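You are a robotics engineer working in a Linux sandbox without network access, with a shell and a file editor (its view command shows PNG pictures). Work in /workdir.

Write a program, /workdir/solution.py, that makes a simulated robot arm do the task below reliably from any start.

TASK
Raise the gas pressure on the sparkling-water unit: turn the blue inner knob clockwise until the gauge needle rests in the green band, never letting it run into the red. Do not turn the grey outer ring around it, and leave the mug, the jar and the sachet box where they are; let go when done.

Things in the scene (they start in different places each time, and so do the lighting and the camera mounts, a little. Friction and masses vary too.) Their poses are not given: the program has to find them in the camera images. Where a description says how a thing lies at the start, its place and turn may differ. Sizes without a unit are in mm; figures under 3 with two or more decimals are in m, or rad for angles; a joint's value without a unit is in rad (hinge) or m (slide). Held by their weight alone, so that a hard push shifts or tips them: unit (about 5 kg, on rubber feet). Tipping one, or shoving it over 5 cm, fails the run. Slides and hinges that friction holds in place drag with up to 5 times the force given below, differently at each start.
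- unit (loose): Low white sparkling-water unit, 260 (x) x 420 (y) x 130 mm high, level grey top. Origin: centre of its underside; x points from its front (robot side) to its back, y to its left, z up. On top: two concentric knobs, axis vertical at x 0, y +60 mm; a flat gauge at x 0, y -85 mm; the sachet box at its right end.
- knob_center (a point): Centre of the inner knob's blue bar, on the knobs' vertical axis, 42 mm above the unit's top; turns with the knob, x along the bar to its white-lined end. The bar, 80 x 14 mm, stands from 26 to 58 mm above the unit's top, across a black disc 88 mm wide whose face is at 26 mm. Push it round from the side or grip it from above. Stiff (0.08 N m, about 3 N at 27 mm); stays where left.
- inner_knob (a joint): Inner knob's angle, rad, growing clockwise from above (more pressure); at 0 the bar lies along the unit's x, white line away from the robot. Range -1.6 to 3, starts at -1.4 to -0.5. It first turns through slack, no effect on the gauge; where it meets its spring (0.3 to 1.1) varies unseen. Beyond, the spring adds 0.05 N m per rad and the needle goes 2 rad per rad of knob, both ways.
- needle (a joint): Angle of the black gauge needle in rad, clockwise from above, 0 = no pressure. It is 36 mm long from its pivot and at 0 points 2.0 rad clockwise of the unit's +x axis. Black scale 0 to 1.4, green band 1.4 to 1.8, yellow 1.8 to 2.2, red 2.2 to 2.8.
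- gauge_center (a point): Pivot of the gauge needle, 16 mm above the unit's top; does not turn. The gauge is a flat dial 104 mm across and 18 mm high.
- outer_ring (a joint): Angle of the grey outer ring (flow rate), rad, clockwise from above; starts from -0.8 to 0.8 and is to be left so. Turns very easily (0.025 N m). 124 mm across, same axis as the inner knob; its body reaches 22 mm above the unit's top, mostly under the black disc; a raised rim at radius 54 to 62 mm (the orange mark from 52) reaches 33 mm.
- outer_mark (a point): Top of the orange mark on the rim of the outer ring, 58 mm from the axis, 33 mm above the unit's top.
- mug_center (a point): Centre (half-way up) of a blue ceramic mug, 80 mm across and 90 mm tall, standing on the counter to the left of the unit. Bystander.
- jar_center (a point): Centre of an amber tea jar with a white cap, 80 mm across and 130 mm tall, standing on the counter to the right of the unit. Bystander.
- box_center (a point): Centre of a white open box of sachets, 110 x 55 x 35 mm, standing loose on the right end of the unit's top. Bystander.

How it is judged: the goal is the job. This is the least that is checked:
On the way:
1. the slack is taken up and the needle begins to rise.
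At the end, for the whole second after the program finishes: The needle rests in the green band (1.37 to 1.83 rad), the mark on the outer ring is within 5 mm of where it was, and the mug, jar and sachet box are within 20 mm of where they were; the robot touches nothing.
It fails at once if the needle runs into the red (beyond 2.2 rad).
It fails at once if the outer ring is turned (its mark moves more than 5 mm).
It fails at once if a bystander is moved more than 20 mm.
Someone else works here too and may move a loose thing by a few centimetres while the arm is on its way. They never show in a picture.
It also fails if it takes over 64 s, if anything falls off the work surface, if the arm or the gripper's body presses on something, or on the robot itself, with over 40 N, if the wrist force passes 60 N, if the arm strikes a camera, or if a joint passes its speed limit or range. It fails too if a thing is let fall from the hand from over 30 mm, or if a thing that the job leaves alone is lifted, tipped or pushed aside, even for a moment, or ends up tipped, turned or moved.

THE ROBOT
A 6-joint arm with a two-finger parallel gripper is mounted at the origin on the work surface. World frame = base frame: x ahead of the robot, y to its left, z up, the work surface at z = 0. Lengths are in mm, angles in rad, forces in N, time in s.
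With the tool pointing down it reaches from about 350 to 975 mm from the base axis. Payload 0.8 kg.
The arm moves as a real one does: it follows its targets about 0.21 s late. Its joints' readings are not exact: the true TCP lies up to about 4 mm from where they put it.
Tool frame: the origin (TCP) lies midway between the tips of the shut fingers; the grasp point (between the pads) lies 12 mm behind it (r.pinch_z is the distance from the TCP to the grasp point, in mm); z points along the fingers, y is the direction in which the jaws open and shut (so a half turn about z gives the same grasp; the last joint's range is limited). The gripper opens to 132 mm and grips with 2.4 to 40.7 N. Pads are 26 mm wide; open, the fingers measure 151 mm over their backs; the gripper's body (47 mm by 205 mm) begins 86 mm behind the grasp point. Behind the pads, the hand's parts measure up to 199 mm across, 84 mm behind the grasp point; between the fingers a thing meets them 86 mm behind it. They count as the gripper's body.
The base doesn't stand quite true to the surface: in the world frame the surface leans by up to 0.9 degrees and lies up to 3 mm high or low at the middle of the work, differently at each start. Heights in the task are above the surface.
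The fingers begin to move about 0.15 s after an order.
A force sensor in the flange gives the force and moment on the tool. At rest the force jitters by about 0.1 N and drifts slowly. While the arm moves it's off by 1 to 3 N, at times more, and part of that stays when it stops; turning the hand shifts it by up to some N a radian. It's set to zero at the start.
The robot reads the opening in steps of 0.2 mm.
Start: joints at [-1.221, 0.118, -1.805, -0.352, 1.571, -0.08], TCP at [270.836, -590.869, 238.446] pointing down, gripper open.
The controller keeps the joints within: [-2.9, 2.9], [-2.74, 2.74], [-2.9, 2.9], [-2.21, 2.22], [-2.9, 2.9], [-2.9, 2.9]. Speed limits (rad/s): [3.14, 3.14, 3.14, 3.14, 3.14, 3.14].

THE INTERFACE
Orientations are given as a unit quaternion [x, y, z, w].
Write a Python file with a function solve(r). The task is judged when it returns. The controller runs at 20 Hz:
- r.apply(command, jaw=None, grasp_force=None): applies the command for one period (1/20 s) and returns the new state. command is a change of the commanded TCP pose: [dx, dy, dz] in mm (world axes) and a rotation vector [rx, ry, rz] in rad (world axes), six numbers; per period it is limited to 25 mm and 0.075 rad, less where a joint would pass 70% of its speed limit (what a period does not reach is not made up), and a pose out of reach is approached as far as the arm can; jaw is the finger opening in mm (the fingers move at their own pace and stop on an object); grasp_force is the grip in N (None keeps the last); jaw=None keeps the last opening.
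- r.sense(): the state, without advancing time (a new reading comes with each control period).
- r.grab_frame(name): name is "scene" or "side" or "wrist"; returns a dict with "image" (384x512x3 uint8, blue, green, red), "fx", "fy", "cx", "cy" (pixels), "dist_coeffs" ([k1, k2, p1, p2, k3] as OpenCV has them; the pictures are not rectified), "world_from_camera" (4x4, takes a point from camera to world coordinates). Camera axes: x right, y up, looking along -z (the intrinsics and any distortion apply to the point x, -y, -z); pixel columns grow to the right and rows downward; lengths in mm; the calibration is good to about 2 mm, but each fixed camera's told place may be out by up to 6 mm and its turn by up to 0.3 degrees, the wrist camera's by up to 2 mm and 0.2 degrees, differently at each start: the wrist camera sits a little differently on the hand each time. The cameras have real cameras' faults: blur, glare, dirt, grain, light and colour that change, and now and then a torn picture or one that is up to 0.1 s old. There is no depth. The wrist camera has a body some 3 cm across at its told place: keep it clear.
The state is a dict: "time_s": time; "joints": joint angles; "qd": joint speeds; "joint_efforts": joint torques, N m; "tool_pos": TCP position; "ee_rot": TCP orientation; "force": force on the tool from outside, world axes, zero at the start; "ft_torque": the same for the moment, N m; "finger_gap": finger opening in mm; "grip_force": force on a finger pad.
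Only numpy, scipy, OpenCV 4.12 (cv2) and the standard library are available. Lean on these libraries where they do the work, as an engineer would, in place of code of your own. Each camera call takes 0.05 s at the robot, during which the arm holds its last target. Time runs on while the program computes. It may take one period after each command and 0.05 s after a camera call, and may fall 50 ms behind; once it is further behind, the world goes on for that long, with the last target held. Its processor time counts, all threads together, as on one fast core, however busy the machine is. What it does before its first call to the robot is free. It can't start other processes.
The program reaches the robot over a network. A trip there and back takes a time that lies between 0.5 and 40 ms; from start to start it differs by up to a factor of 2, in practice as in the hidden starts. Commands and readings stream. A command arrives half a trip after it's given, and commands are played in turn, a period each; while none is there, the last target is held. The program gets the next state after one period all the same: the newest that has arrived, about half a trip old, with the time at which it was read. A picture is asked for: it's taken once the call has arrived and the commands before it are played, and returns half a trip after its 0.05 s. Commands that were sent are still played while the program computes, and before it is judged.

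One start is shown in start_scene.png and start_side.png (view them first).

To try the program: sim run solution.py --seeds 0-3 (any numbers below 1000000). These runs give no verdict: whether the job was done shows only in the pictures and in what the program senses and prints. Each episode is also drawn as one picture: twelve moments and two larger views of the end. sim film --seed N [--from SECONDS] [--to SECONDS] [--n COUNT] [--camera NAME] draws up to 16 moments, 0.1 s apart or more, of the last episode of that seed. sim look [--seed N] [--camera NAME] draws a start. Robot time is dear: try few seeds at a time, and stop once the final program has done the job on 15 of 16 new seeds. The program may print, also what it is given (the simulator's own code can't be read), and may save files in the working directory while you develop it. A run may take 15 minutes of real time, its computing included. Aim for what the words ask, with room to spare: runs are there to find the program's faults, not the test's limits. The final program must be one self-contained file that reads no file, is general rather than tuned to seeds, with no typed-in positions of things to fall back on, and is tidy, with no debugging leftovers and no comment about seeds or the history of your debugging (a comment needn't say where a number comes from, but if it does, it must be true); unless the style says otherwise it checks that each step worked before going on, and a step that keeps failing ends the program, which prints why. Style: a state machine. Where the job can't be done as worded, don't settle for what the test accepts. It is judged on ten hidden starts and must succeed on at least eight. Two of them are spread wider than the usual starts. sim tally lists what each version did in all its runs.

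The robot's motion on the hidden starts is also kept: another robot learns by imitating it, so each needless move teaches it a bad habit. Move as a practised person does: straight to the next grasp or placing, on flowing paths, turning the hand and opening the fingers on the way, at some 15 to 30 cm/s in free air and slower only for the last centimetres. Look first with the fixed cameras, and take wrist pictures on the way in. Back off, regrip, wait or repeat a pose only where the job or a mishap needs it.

View /workdir/start_scene.png

View /workdir/start_side.png

```bash
cd /workdir; ls -la; sim --help; sim run --help; sim look --help; sim film --help; nproc; python3 -V
```

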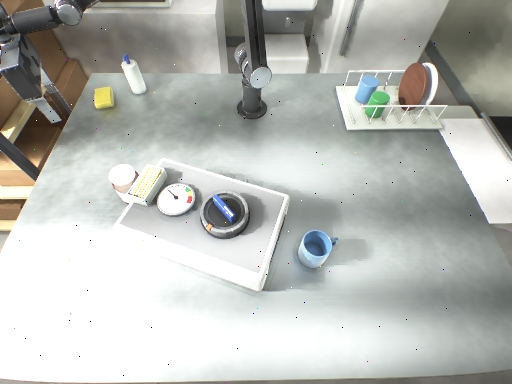

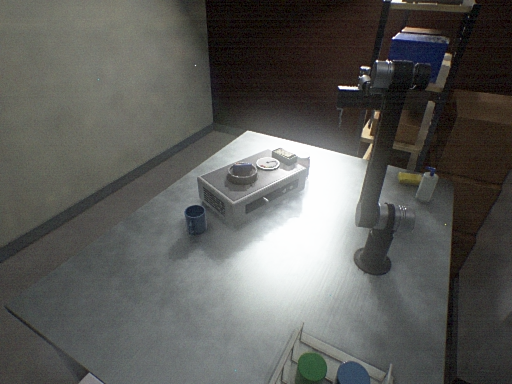

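```text
total 520
drwxr-xr-x  3 agent agent   4096 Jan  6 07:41 .
drwxr-xr-x 23 root  root    4096 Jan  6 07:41 ..
drwxr-xr-x  2 agent agent   4096 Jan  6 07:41 pics
-rw-r--r--  1 agent agent 198335 Jan  1  1970 start_scene.png
-rw-r--r--  1 agent agent 318036 Jan  1  1970 start_side.png
usage: sim [-h] {run,look,film,tally} ...

positional arguments:
  {run,look,film,tally}

options:
  -h, --help            show this help message and exit
usage: sim run [-h] [--seeds SEEDS] [--film] program

positional arguments:
  program

options:
  -h, --help     show this help message and exit
  --seeds SEEDS
  --film
usage: sim look [-h] [--seed SEED] [--camera CAMERA]

options:
  -h, --help       show this help message and exit
  --seed SEED
  --camera CAMERA
usage: sim film [-h] [--seed SEED] [--from START] [--to STOP] [--n N]
                [--camera CAMERA]

options:
  -h, --help       show this help message and exit
  --seed SEED
  --from START
  --to STOP
  --n N
  --camera CAMERA
4
Python 3.13.15
```

```bash
cd /workdir; ls pics; for s in 0 1 2 3; do sim look --seed $s; done; sim look --seed 0 --camera wrist; ls pics; python3 -c "import cv2,scipy,numpy;print(cv2.__version__,scipy.__version__,numpy.__version__)"; python3 -c "import matplotlib"
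```

```text
picture: /workdir/pics/look_1.png
picture: /workdir/pics/look_2.png
picture: /workdir/pics/look_3.png
picture: /workdir/pics/look_4.png
picture: /workdir/pics/look_5.png
look_1.png
look_2.png
look_3.png
look_4.png
look_5.png
4.12.0 1.16.1 2.3.5
Traceback (most recent call last):
  File "<string>", line 1, in <module>
    import matplotlib
ModuleNotFoundError: No module named 'matplotlib'
```

```bash
cd /workdir; python3 -c "
import cv2,numpy as np
im=[cv2.imread(f'pics/look_{i}.png') for i in range(1,6)]
print([i.shape for i in im])
"
```

View /workdir/pics/look_1.png

View /workdir/pics/look_5.png

```text
[(384, 512, 3), (384, 512, 3), (384, 512, 3), (384, 512, 3), (384, 512, 3)]
```

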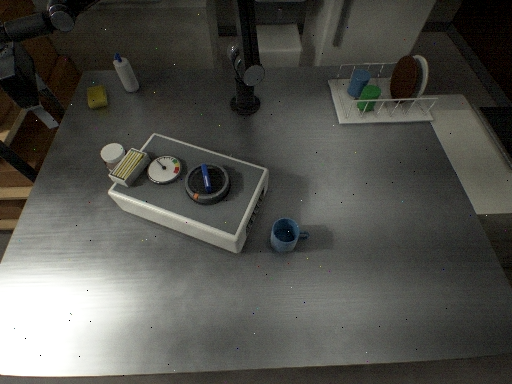

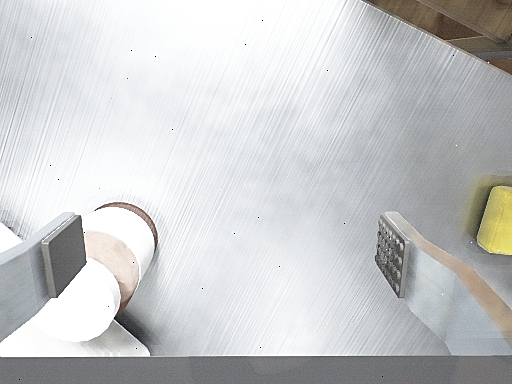

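```bash
cd /workdir; mkdir -p data; cat > probe.py <<'E'
import numpy as np, pickle, os, time
def solve(r):
    s=r.sense()
    d={'state':s}
    for n in ('scene','side','wrist'):
        d[n]=[r.grab_frame(n) for _ in range(3 if n!='wrist' else 1)]
    k=len(os.listdir('/workdir/data'))
    pickle.dump(d,open(f'/workdir/data/p_{time.time_ns()}.pkl','wb'))
    np.set_printoptions(precision=3,suppress=True)
    print(s, r.pinch_z, [a for a in dir(r) if a[0]!='_'])
    for n in ('scene','side','wrist'):
        print(n,{k:v for k,v in d[n][0].items() if k!='image'})
E
sim run probe.py --seeds 0-1; ls data pics
```

```text
seed 0: ran (1.93 s)
  peaks (forces smoothed over 0.04 s; joint_speed as a share of its limit): {'wrist_N': 1.22, 'joint_speed': 0.01}
  printed:
    {'time_s': 0.0, 'joints': array([-1.218,  0.118, -1.817, -0.338,  1.574, -0.08 ]), 'qd': array([-0.001, -0.012,  0.037, -0.037,  0.014, -0.   ]), 'joint_efforts': array([ -0.027, -17.772,  10.634,  -1.75 ,  -0.008,   0.014]), 'tool_pos': array([ 270.076, -582.257,  228.608]), 'ee_rot': array([ 0.842, -0.539, -0.01 , -0.009]), 'force': array([0., 0., 0.]), 'ft_torque': array([-0.   , -0.001,  0.001]), 'grip_force': 0.0, 'finger_gap': 132.406} 11.5 ['PlanningError', 'apply', 'grab_frame', 'pinch_z', 'sense']
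    scene {'fx': 271.52, 'fy': 270.78400000000005, 'cx': 253.12399999999997, 'cy': 185.908, 'dist_coeffs': array([ 0.057, -0.05 ,  0.   ,  0.   ,  0.   ]), 'world_from_camera': array([[  0.042,  -0.851,   0.523, 913.849],
           [  0.999,   0.028,  -0.033, -12.13 ],
           [  0.014,   0.524,   0.852, 827.093],
           [  0.   ,   0.   ,   0.   ,   1.   ]])}
    side {'fx': 314.064, 'fy': 313.624, 'cx': 254.132, 'cy': 191.652, 'dist_coeffs': array([-0.055,  0.061, -0.   ,  0.001, -0.021]), 'world_from_camera': array([[ -0.877,   0.285,  -0.387,  21.677],
           [ -0.481,  -0.5  ,   0.72 , 877.62 ],
           [  0.012,   0.818,   0.576, 819.669],
           [  0.   ,   0.   ,   0.   ,   1.   ]])}
    wrist {'fx': 394.696, 'fy': 394.696, 'cx': 253.036, 'cy': 173.66, 'dist_coeffs': array([0., 0., 0., 0., 0.]), 'world_from_camera': array([[  -0.908,    0.402,    0.115,  291.077],
           [  -0.418,   -0.87 ,   -0.262, -655.366],
           [  -0.005,   -0.286,    0.958,  391.574],
           [   0.   ,    0.   ,    0.   ,    1.   ]])}
seed 1: ran (1.86 s)
  peaks (forces smoothed over 0.04 s; joint_speed as a share of its limit): {'wrist_N': 2.81, 'joint_speed': 0.04}
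  printed:
    {'time_s': 0.0, 'joints': array([-1.226,  0.125, -1.816, -0.339,  1.565, -0.08 ]), 'qd': array([ 0.004, -0.027,  0.092, -0.099,  0.013,  0.002]), 'joint_efforts': array([  0.192, -11.95 ,  10.5  ,  -1.787,   0.035,   0.032]), 'tool_pos': array([ 263.952, -585.756,  224.948]), 'ee_rot': array([ 0.84 , -0.542, -0.014, -0.007]), 'force': array([0., 0., 0.]), 'ft_torque': array([0.01 , 0.006, 0.004]), 'grip_force': 0.0, 'finger_gap': 132.406} 11.5 ['PlanningError', 'apply', 'grab_frame', 'pinch_z', 'sense']
    scene {'fx': 271.52, 'fy': 270.78400000000005, 'cx': 253.12399999999997, 'cy': 185.908, 'dist_coeffs': array([ 0.057, -0.05 ,  0.   ,  0.   ,  0.   ]), 'world_from_camera': array([[  0.111,  -0.826,   0.552, 926.576],
           [  0.994,   0.091,  -0.064, -28.25 ],
           [  0.003,   0.556,   0.831, 782.365],
           [  0.   ,   0.   ,   0.   ,   1.   ]])}
    side {'fx': 314.064, 'fy': 313.624, 'cx': 254.132, 'cy': 191.652, 'dist_coeffs': array([-0.055,  0.061, -0.   ,  0.001, -0.021]), 'world_from_camera': array([[ -0.889,   0.26 ,  -0.376,  30.956],
           [ -0.457,  -0.517,   0.723, 899.78 ],
           [ -0.006,   0.815,   0.579, 829.957],
           [  0.   ,   0.   ,   0.   ,   1.   ]])}
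    wrist {'fx': 394.696, 'fy': 394.696, 'cx': 253.036, 'cy': 173.66, 'dist_coeffs': array([0., 0., 0., 0., 0.]), 'world_from_camera': array([[  -0.911,    0.392,    0.123,  285.932],
           [  -0.411,   -0.872,   -0.266, -659.185],
           [   0.003,   -0.293,    0.956,  386.739],
           [   0.   ,    0.   ,    0.   ,    1.   ]])}
2 run
data:
p_1799221408090350967.pkl
p_1799221408567757359.pkl

pics:
look_1.png
look_2.png
look_3.png
look_4.png
look_5.png
```

```bash
cd /workdir; sim run probe.py --seeds 2-13 | grep -c ran; cat > show.py <<'E'
import pickle,glob,cv2,numpy as np
from scipy.spatial.transform import Rotation as R
np.set_printoptions(precision=3,suppress=True)
fs=sorted(glob.glob('data/p_*.pkl'))
D=[pickle.load(open(f,'rb')) for f in fs]
for d in D[:4]:
    s=d['state'];T=np.eye(4);T[:3,:3]=R.from_quat(s['ee_rot']).as_matrix();T[:3,3]=s['tool_pos']
    print(T);print(np.linalg.inv(T)@d['wrist'][0]['world_from_camera'])
for n in ('scene','side'):
    ims=[d[n][0]['image'] for d in D[:12]]
    cv2.imwrite(f'pics/all_{n}.png',np.vstack([np.hstack(ims[i:i+3]) for i in range(0,12,3)]))
E
python3 show.py
```

View /workdir/pics/all_scene.png

View /workdir/pics/all_side.png

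```text
12
[[   0.419   -0.908   -0.006  270.076]
 [  -0.908   -0.419    0.026 -582.257]
 [  -0.026   -0.005   -1.     228.608]
 [   0.       0.       0.       1.   ]]
[[  -0.001    0.965    0.261   70.868]
 [   1.       0.001    0.      10.757]
 [   0.       0.261   -0.965 -164.942]
 [   0.       0.       0.       1.   ]]
[[   0.412   -0.911   -0.016  263.952]
 [  -0.911   -0.412    0.028 -585.756]
 [  -0.032    0.003   -0.999  224.948]
 [   0.       0.       0.       1.   ]]
[[  -0.001    0.965    0.262   70.766]
 [   1.       0.001    0.      10.753]
 [   0.       0.262   -0.965 -164.098]
 [   0.       0.       0.       1.   ]]
[[   0.422   -0.907   -0.007  272.237]
 [  -0.906   -0.422    0.031 -582.048]
 [  -0.031   -0.006   -0.999  224.895]
 [   0.       0.       0.       1.   ]]
[[  -0.001    0.964    0.267   70.31 ]
 [   1.       0.001    0.001   10.714]
 [   0.001    0.267   -0.964 -161.928]
 [   0.       0.       0.       1.   ]]
[[   0.422   -0.907   -0.005  273.404]
 [  -0.906   -0.422    0.023 -585.695]
 [  -0.023   -0.005   -1.     230.498]
 [   0.       0.       0.       1.   ]]
[[  -0.001    0.966    0.258   71.162]
 [   1.       0.001    0.001   10.648]
 [   0.001    0.258   -0.966 -166.002]
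 [   0.       0.       0.       1.   ]]
```

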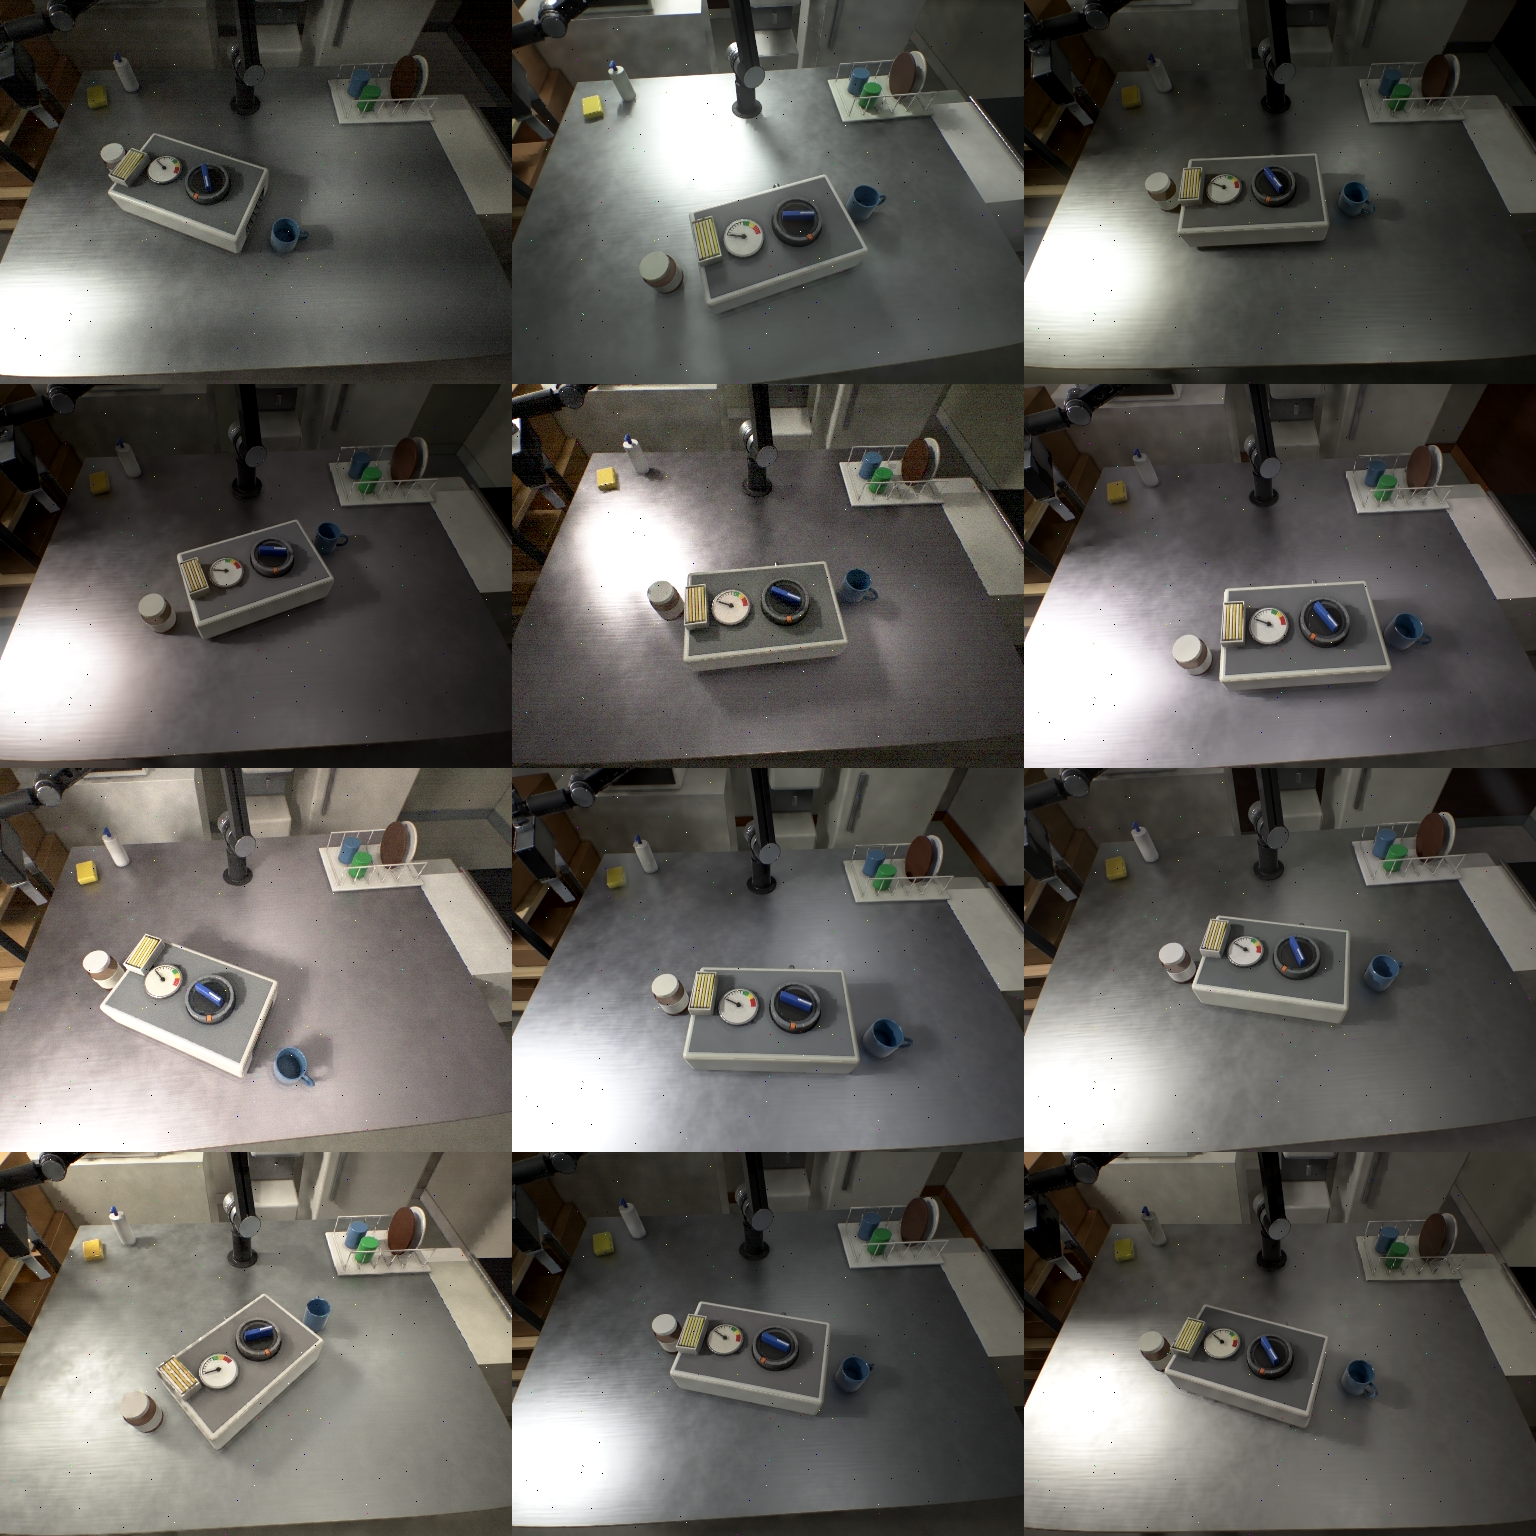

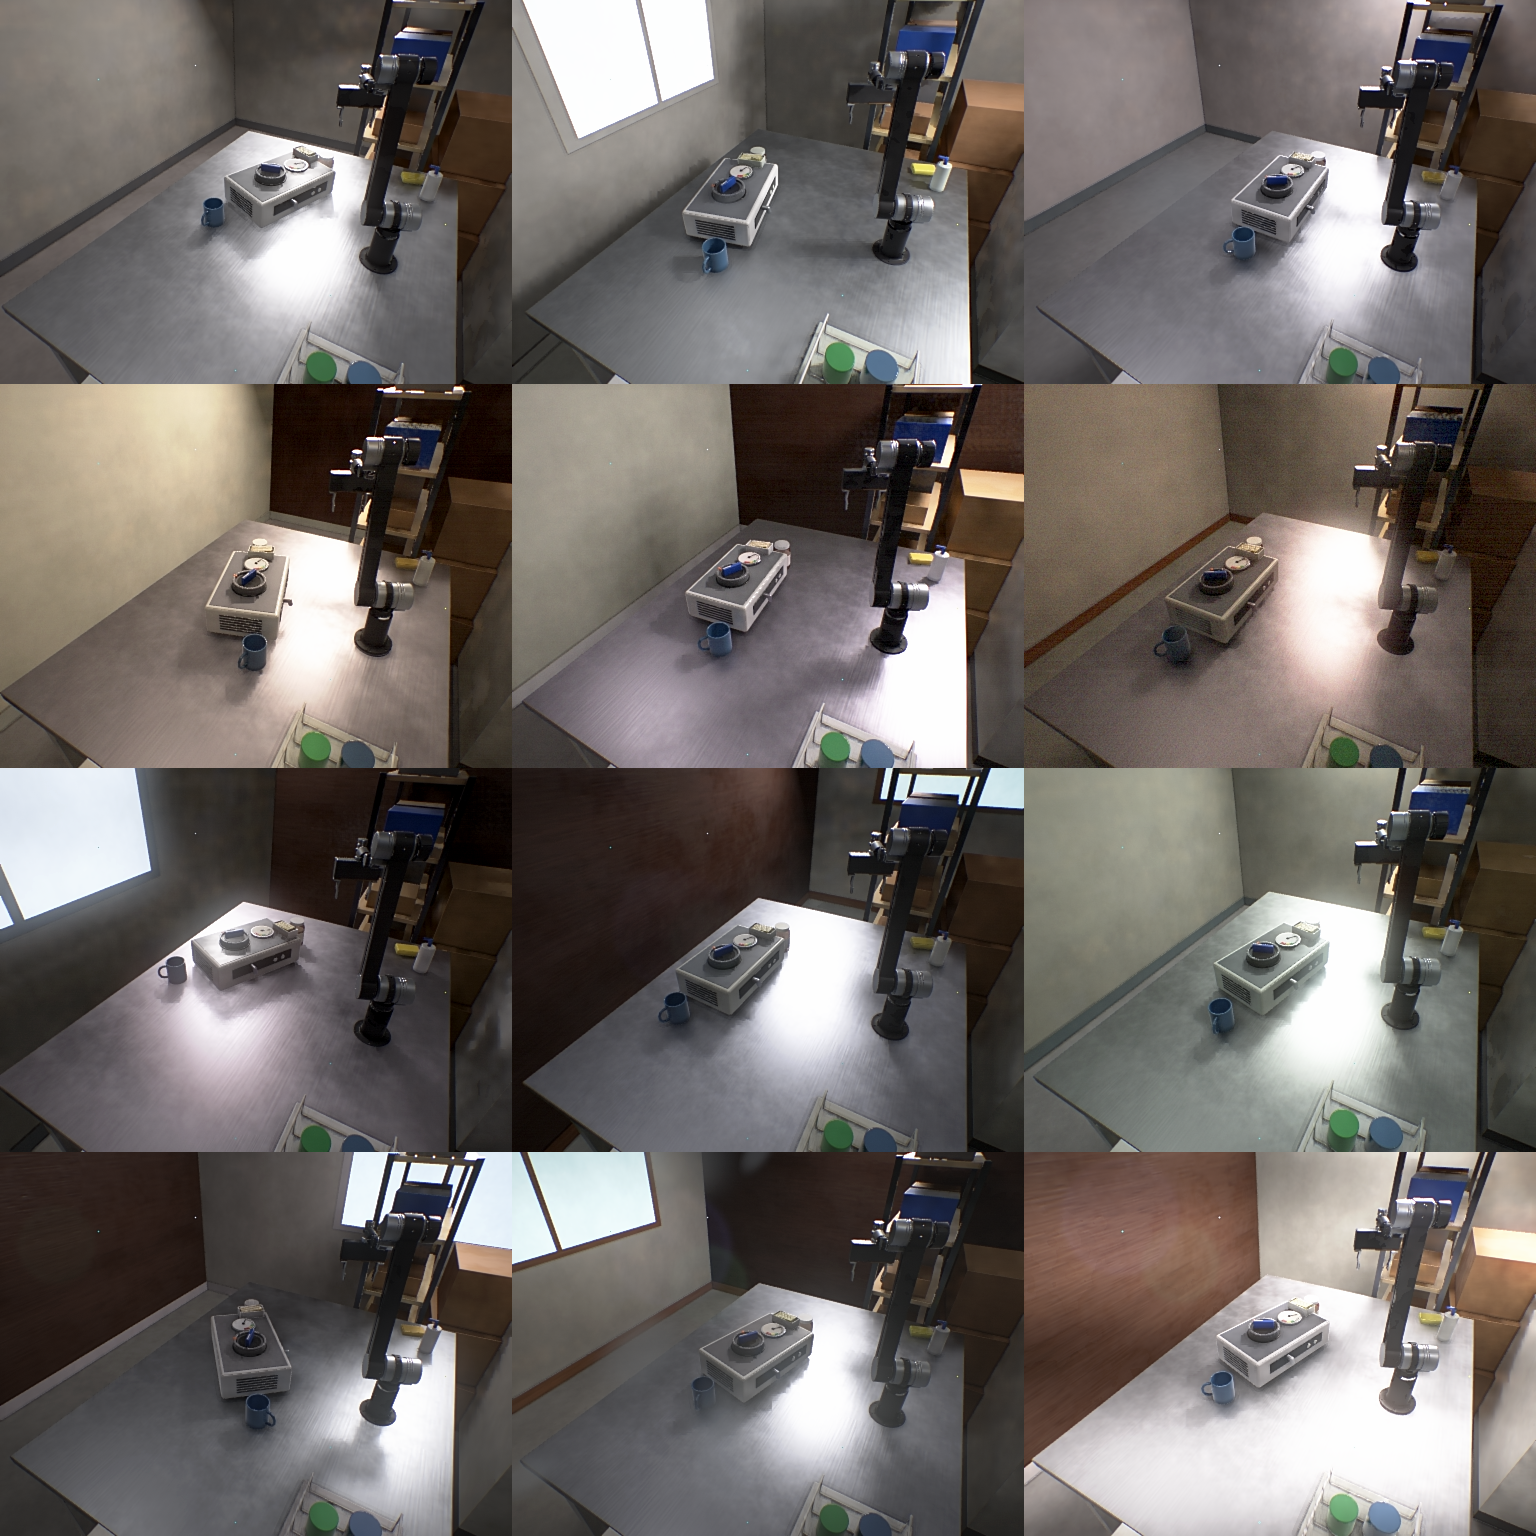

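```bash
cd /workdir; cat > util.py <<'E'
import pickle,glob,cv2,numpy as np
np.set_printoptions(precision=3,suppress=True,linewidth=160)
def project(f,P):
    T=f['world_from_camera'];q=(P.reshape(-1,3)-T[:3,3])@T[:3,:3]
    x=q[:,0]/-q[:,2];y=q[:,1]/q[:,2];k1,k2,p1,p2,k3=f['dist_coeffs'];r2=x*x+y*y
    g=1+r2*(k1+r2*(k2+r2*k3))
    return np.stack([f['fx']*(x*g+2*p1*x*y+p2*(r2+2*x*x))+f['cx'],f['fy']*(y*g+p1*(r2+2*y*y)+2*p2*x*y)+f['cy']],-1).reshape(P.shape[:-1]+(2,))
def rect(f,c,z,half,step,interp=cv2.INTER_CUBIC):
    a=np.arange(-half[0],half[0],step);b=np.arange(-half[1],half[1],step)
    X,Y=np.meshgrid(c[0]+a,c[1]-b)
    uv=project(f,np.stack([X,Y,np.full_like(X,z)],-1)).astype(np.float32)
    return cv2.remap(f['image'],uv,None,interp)
def tile(ims,n):
    ims=list(ims)
    while len(ims)%n: ims.append(np.zeros_like(ims[0]))
    return np.vstack([np.hstack(ims[i:i+n]) for i in range(0,len(ims),n)])
def probes(): return [pickle.load(open(f,'rb')) for f in sorted(glob.glob('data/p_*.pkl'))]
E
python3 -c "
from util import *
D=probes()
cv2.imwrite('pics/r.png',tile([rect(d['scene'][0],(540,-50),148,(220.,300.),1.25) for d in D],5))
d=D[5]['scene'][0]['image'][190:290,190:360]
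e=D[7]['scene'][0]['image'][190:290,170:340]
cv2.imwrite('pics/z.png',cv2.resize(np.vstack([d,e]),None,fx=6,fy=6,interpolation=cv2.INTER_CUBIC))
"
```

View /workdir/pics/r.png

View /workdir/pics/z.png

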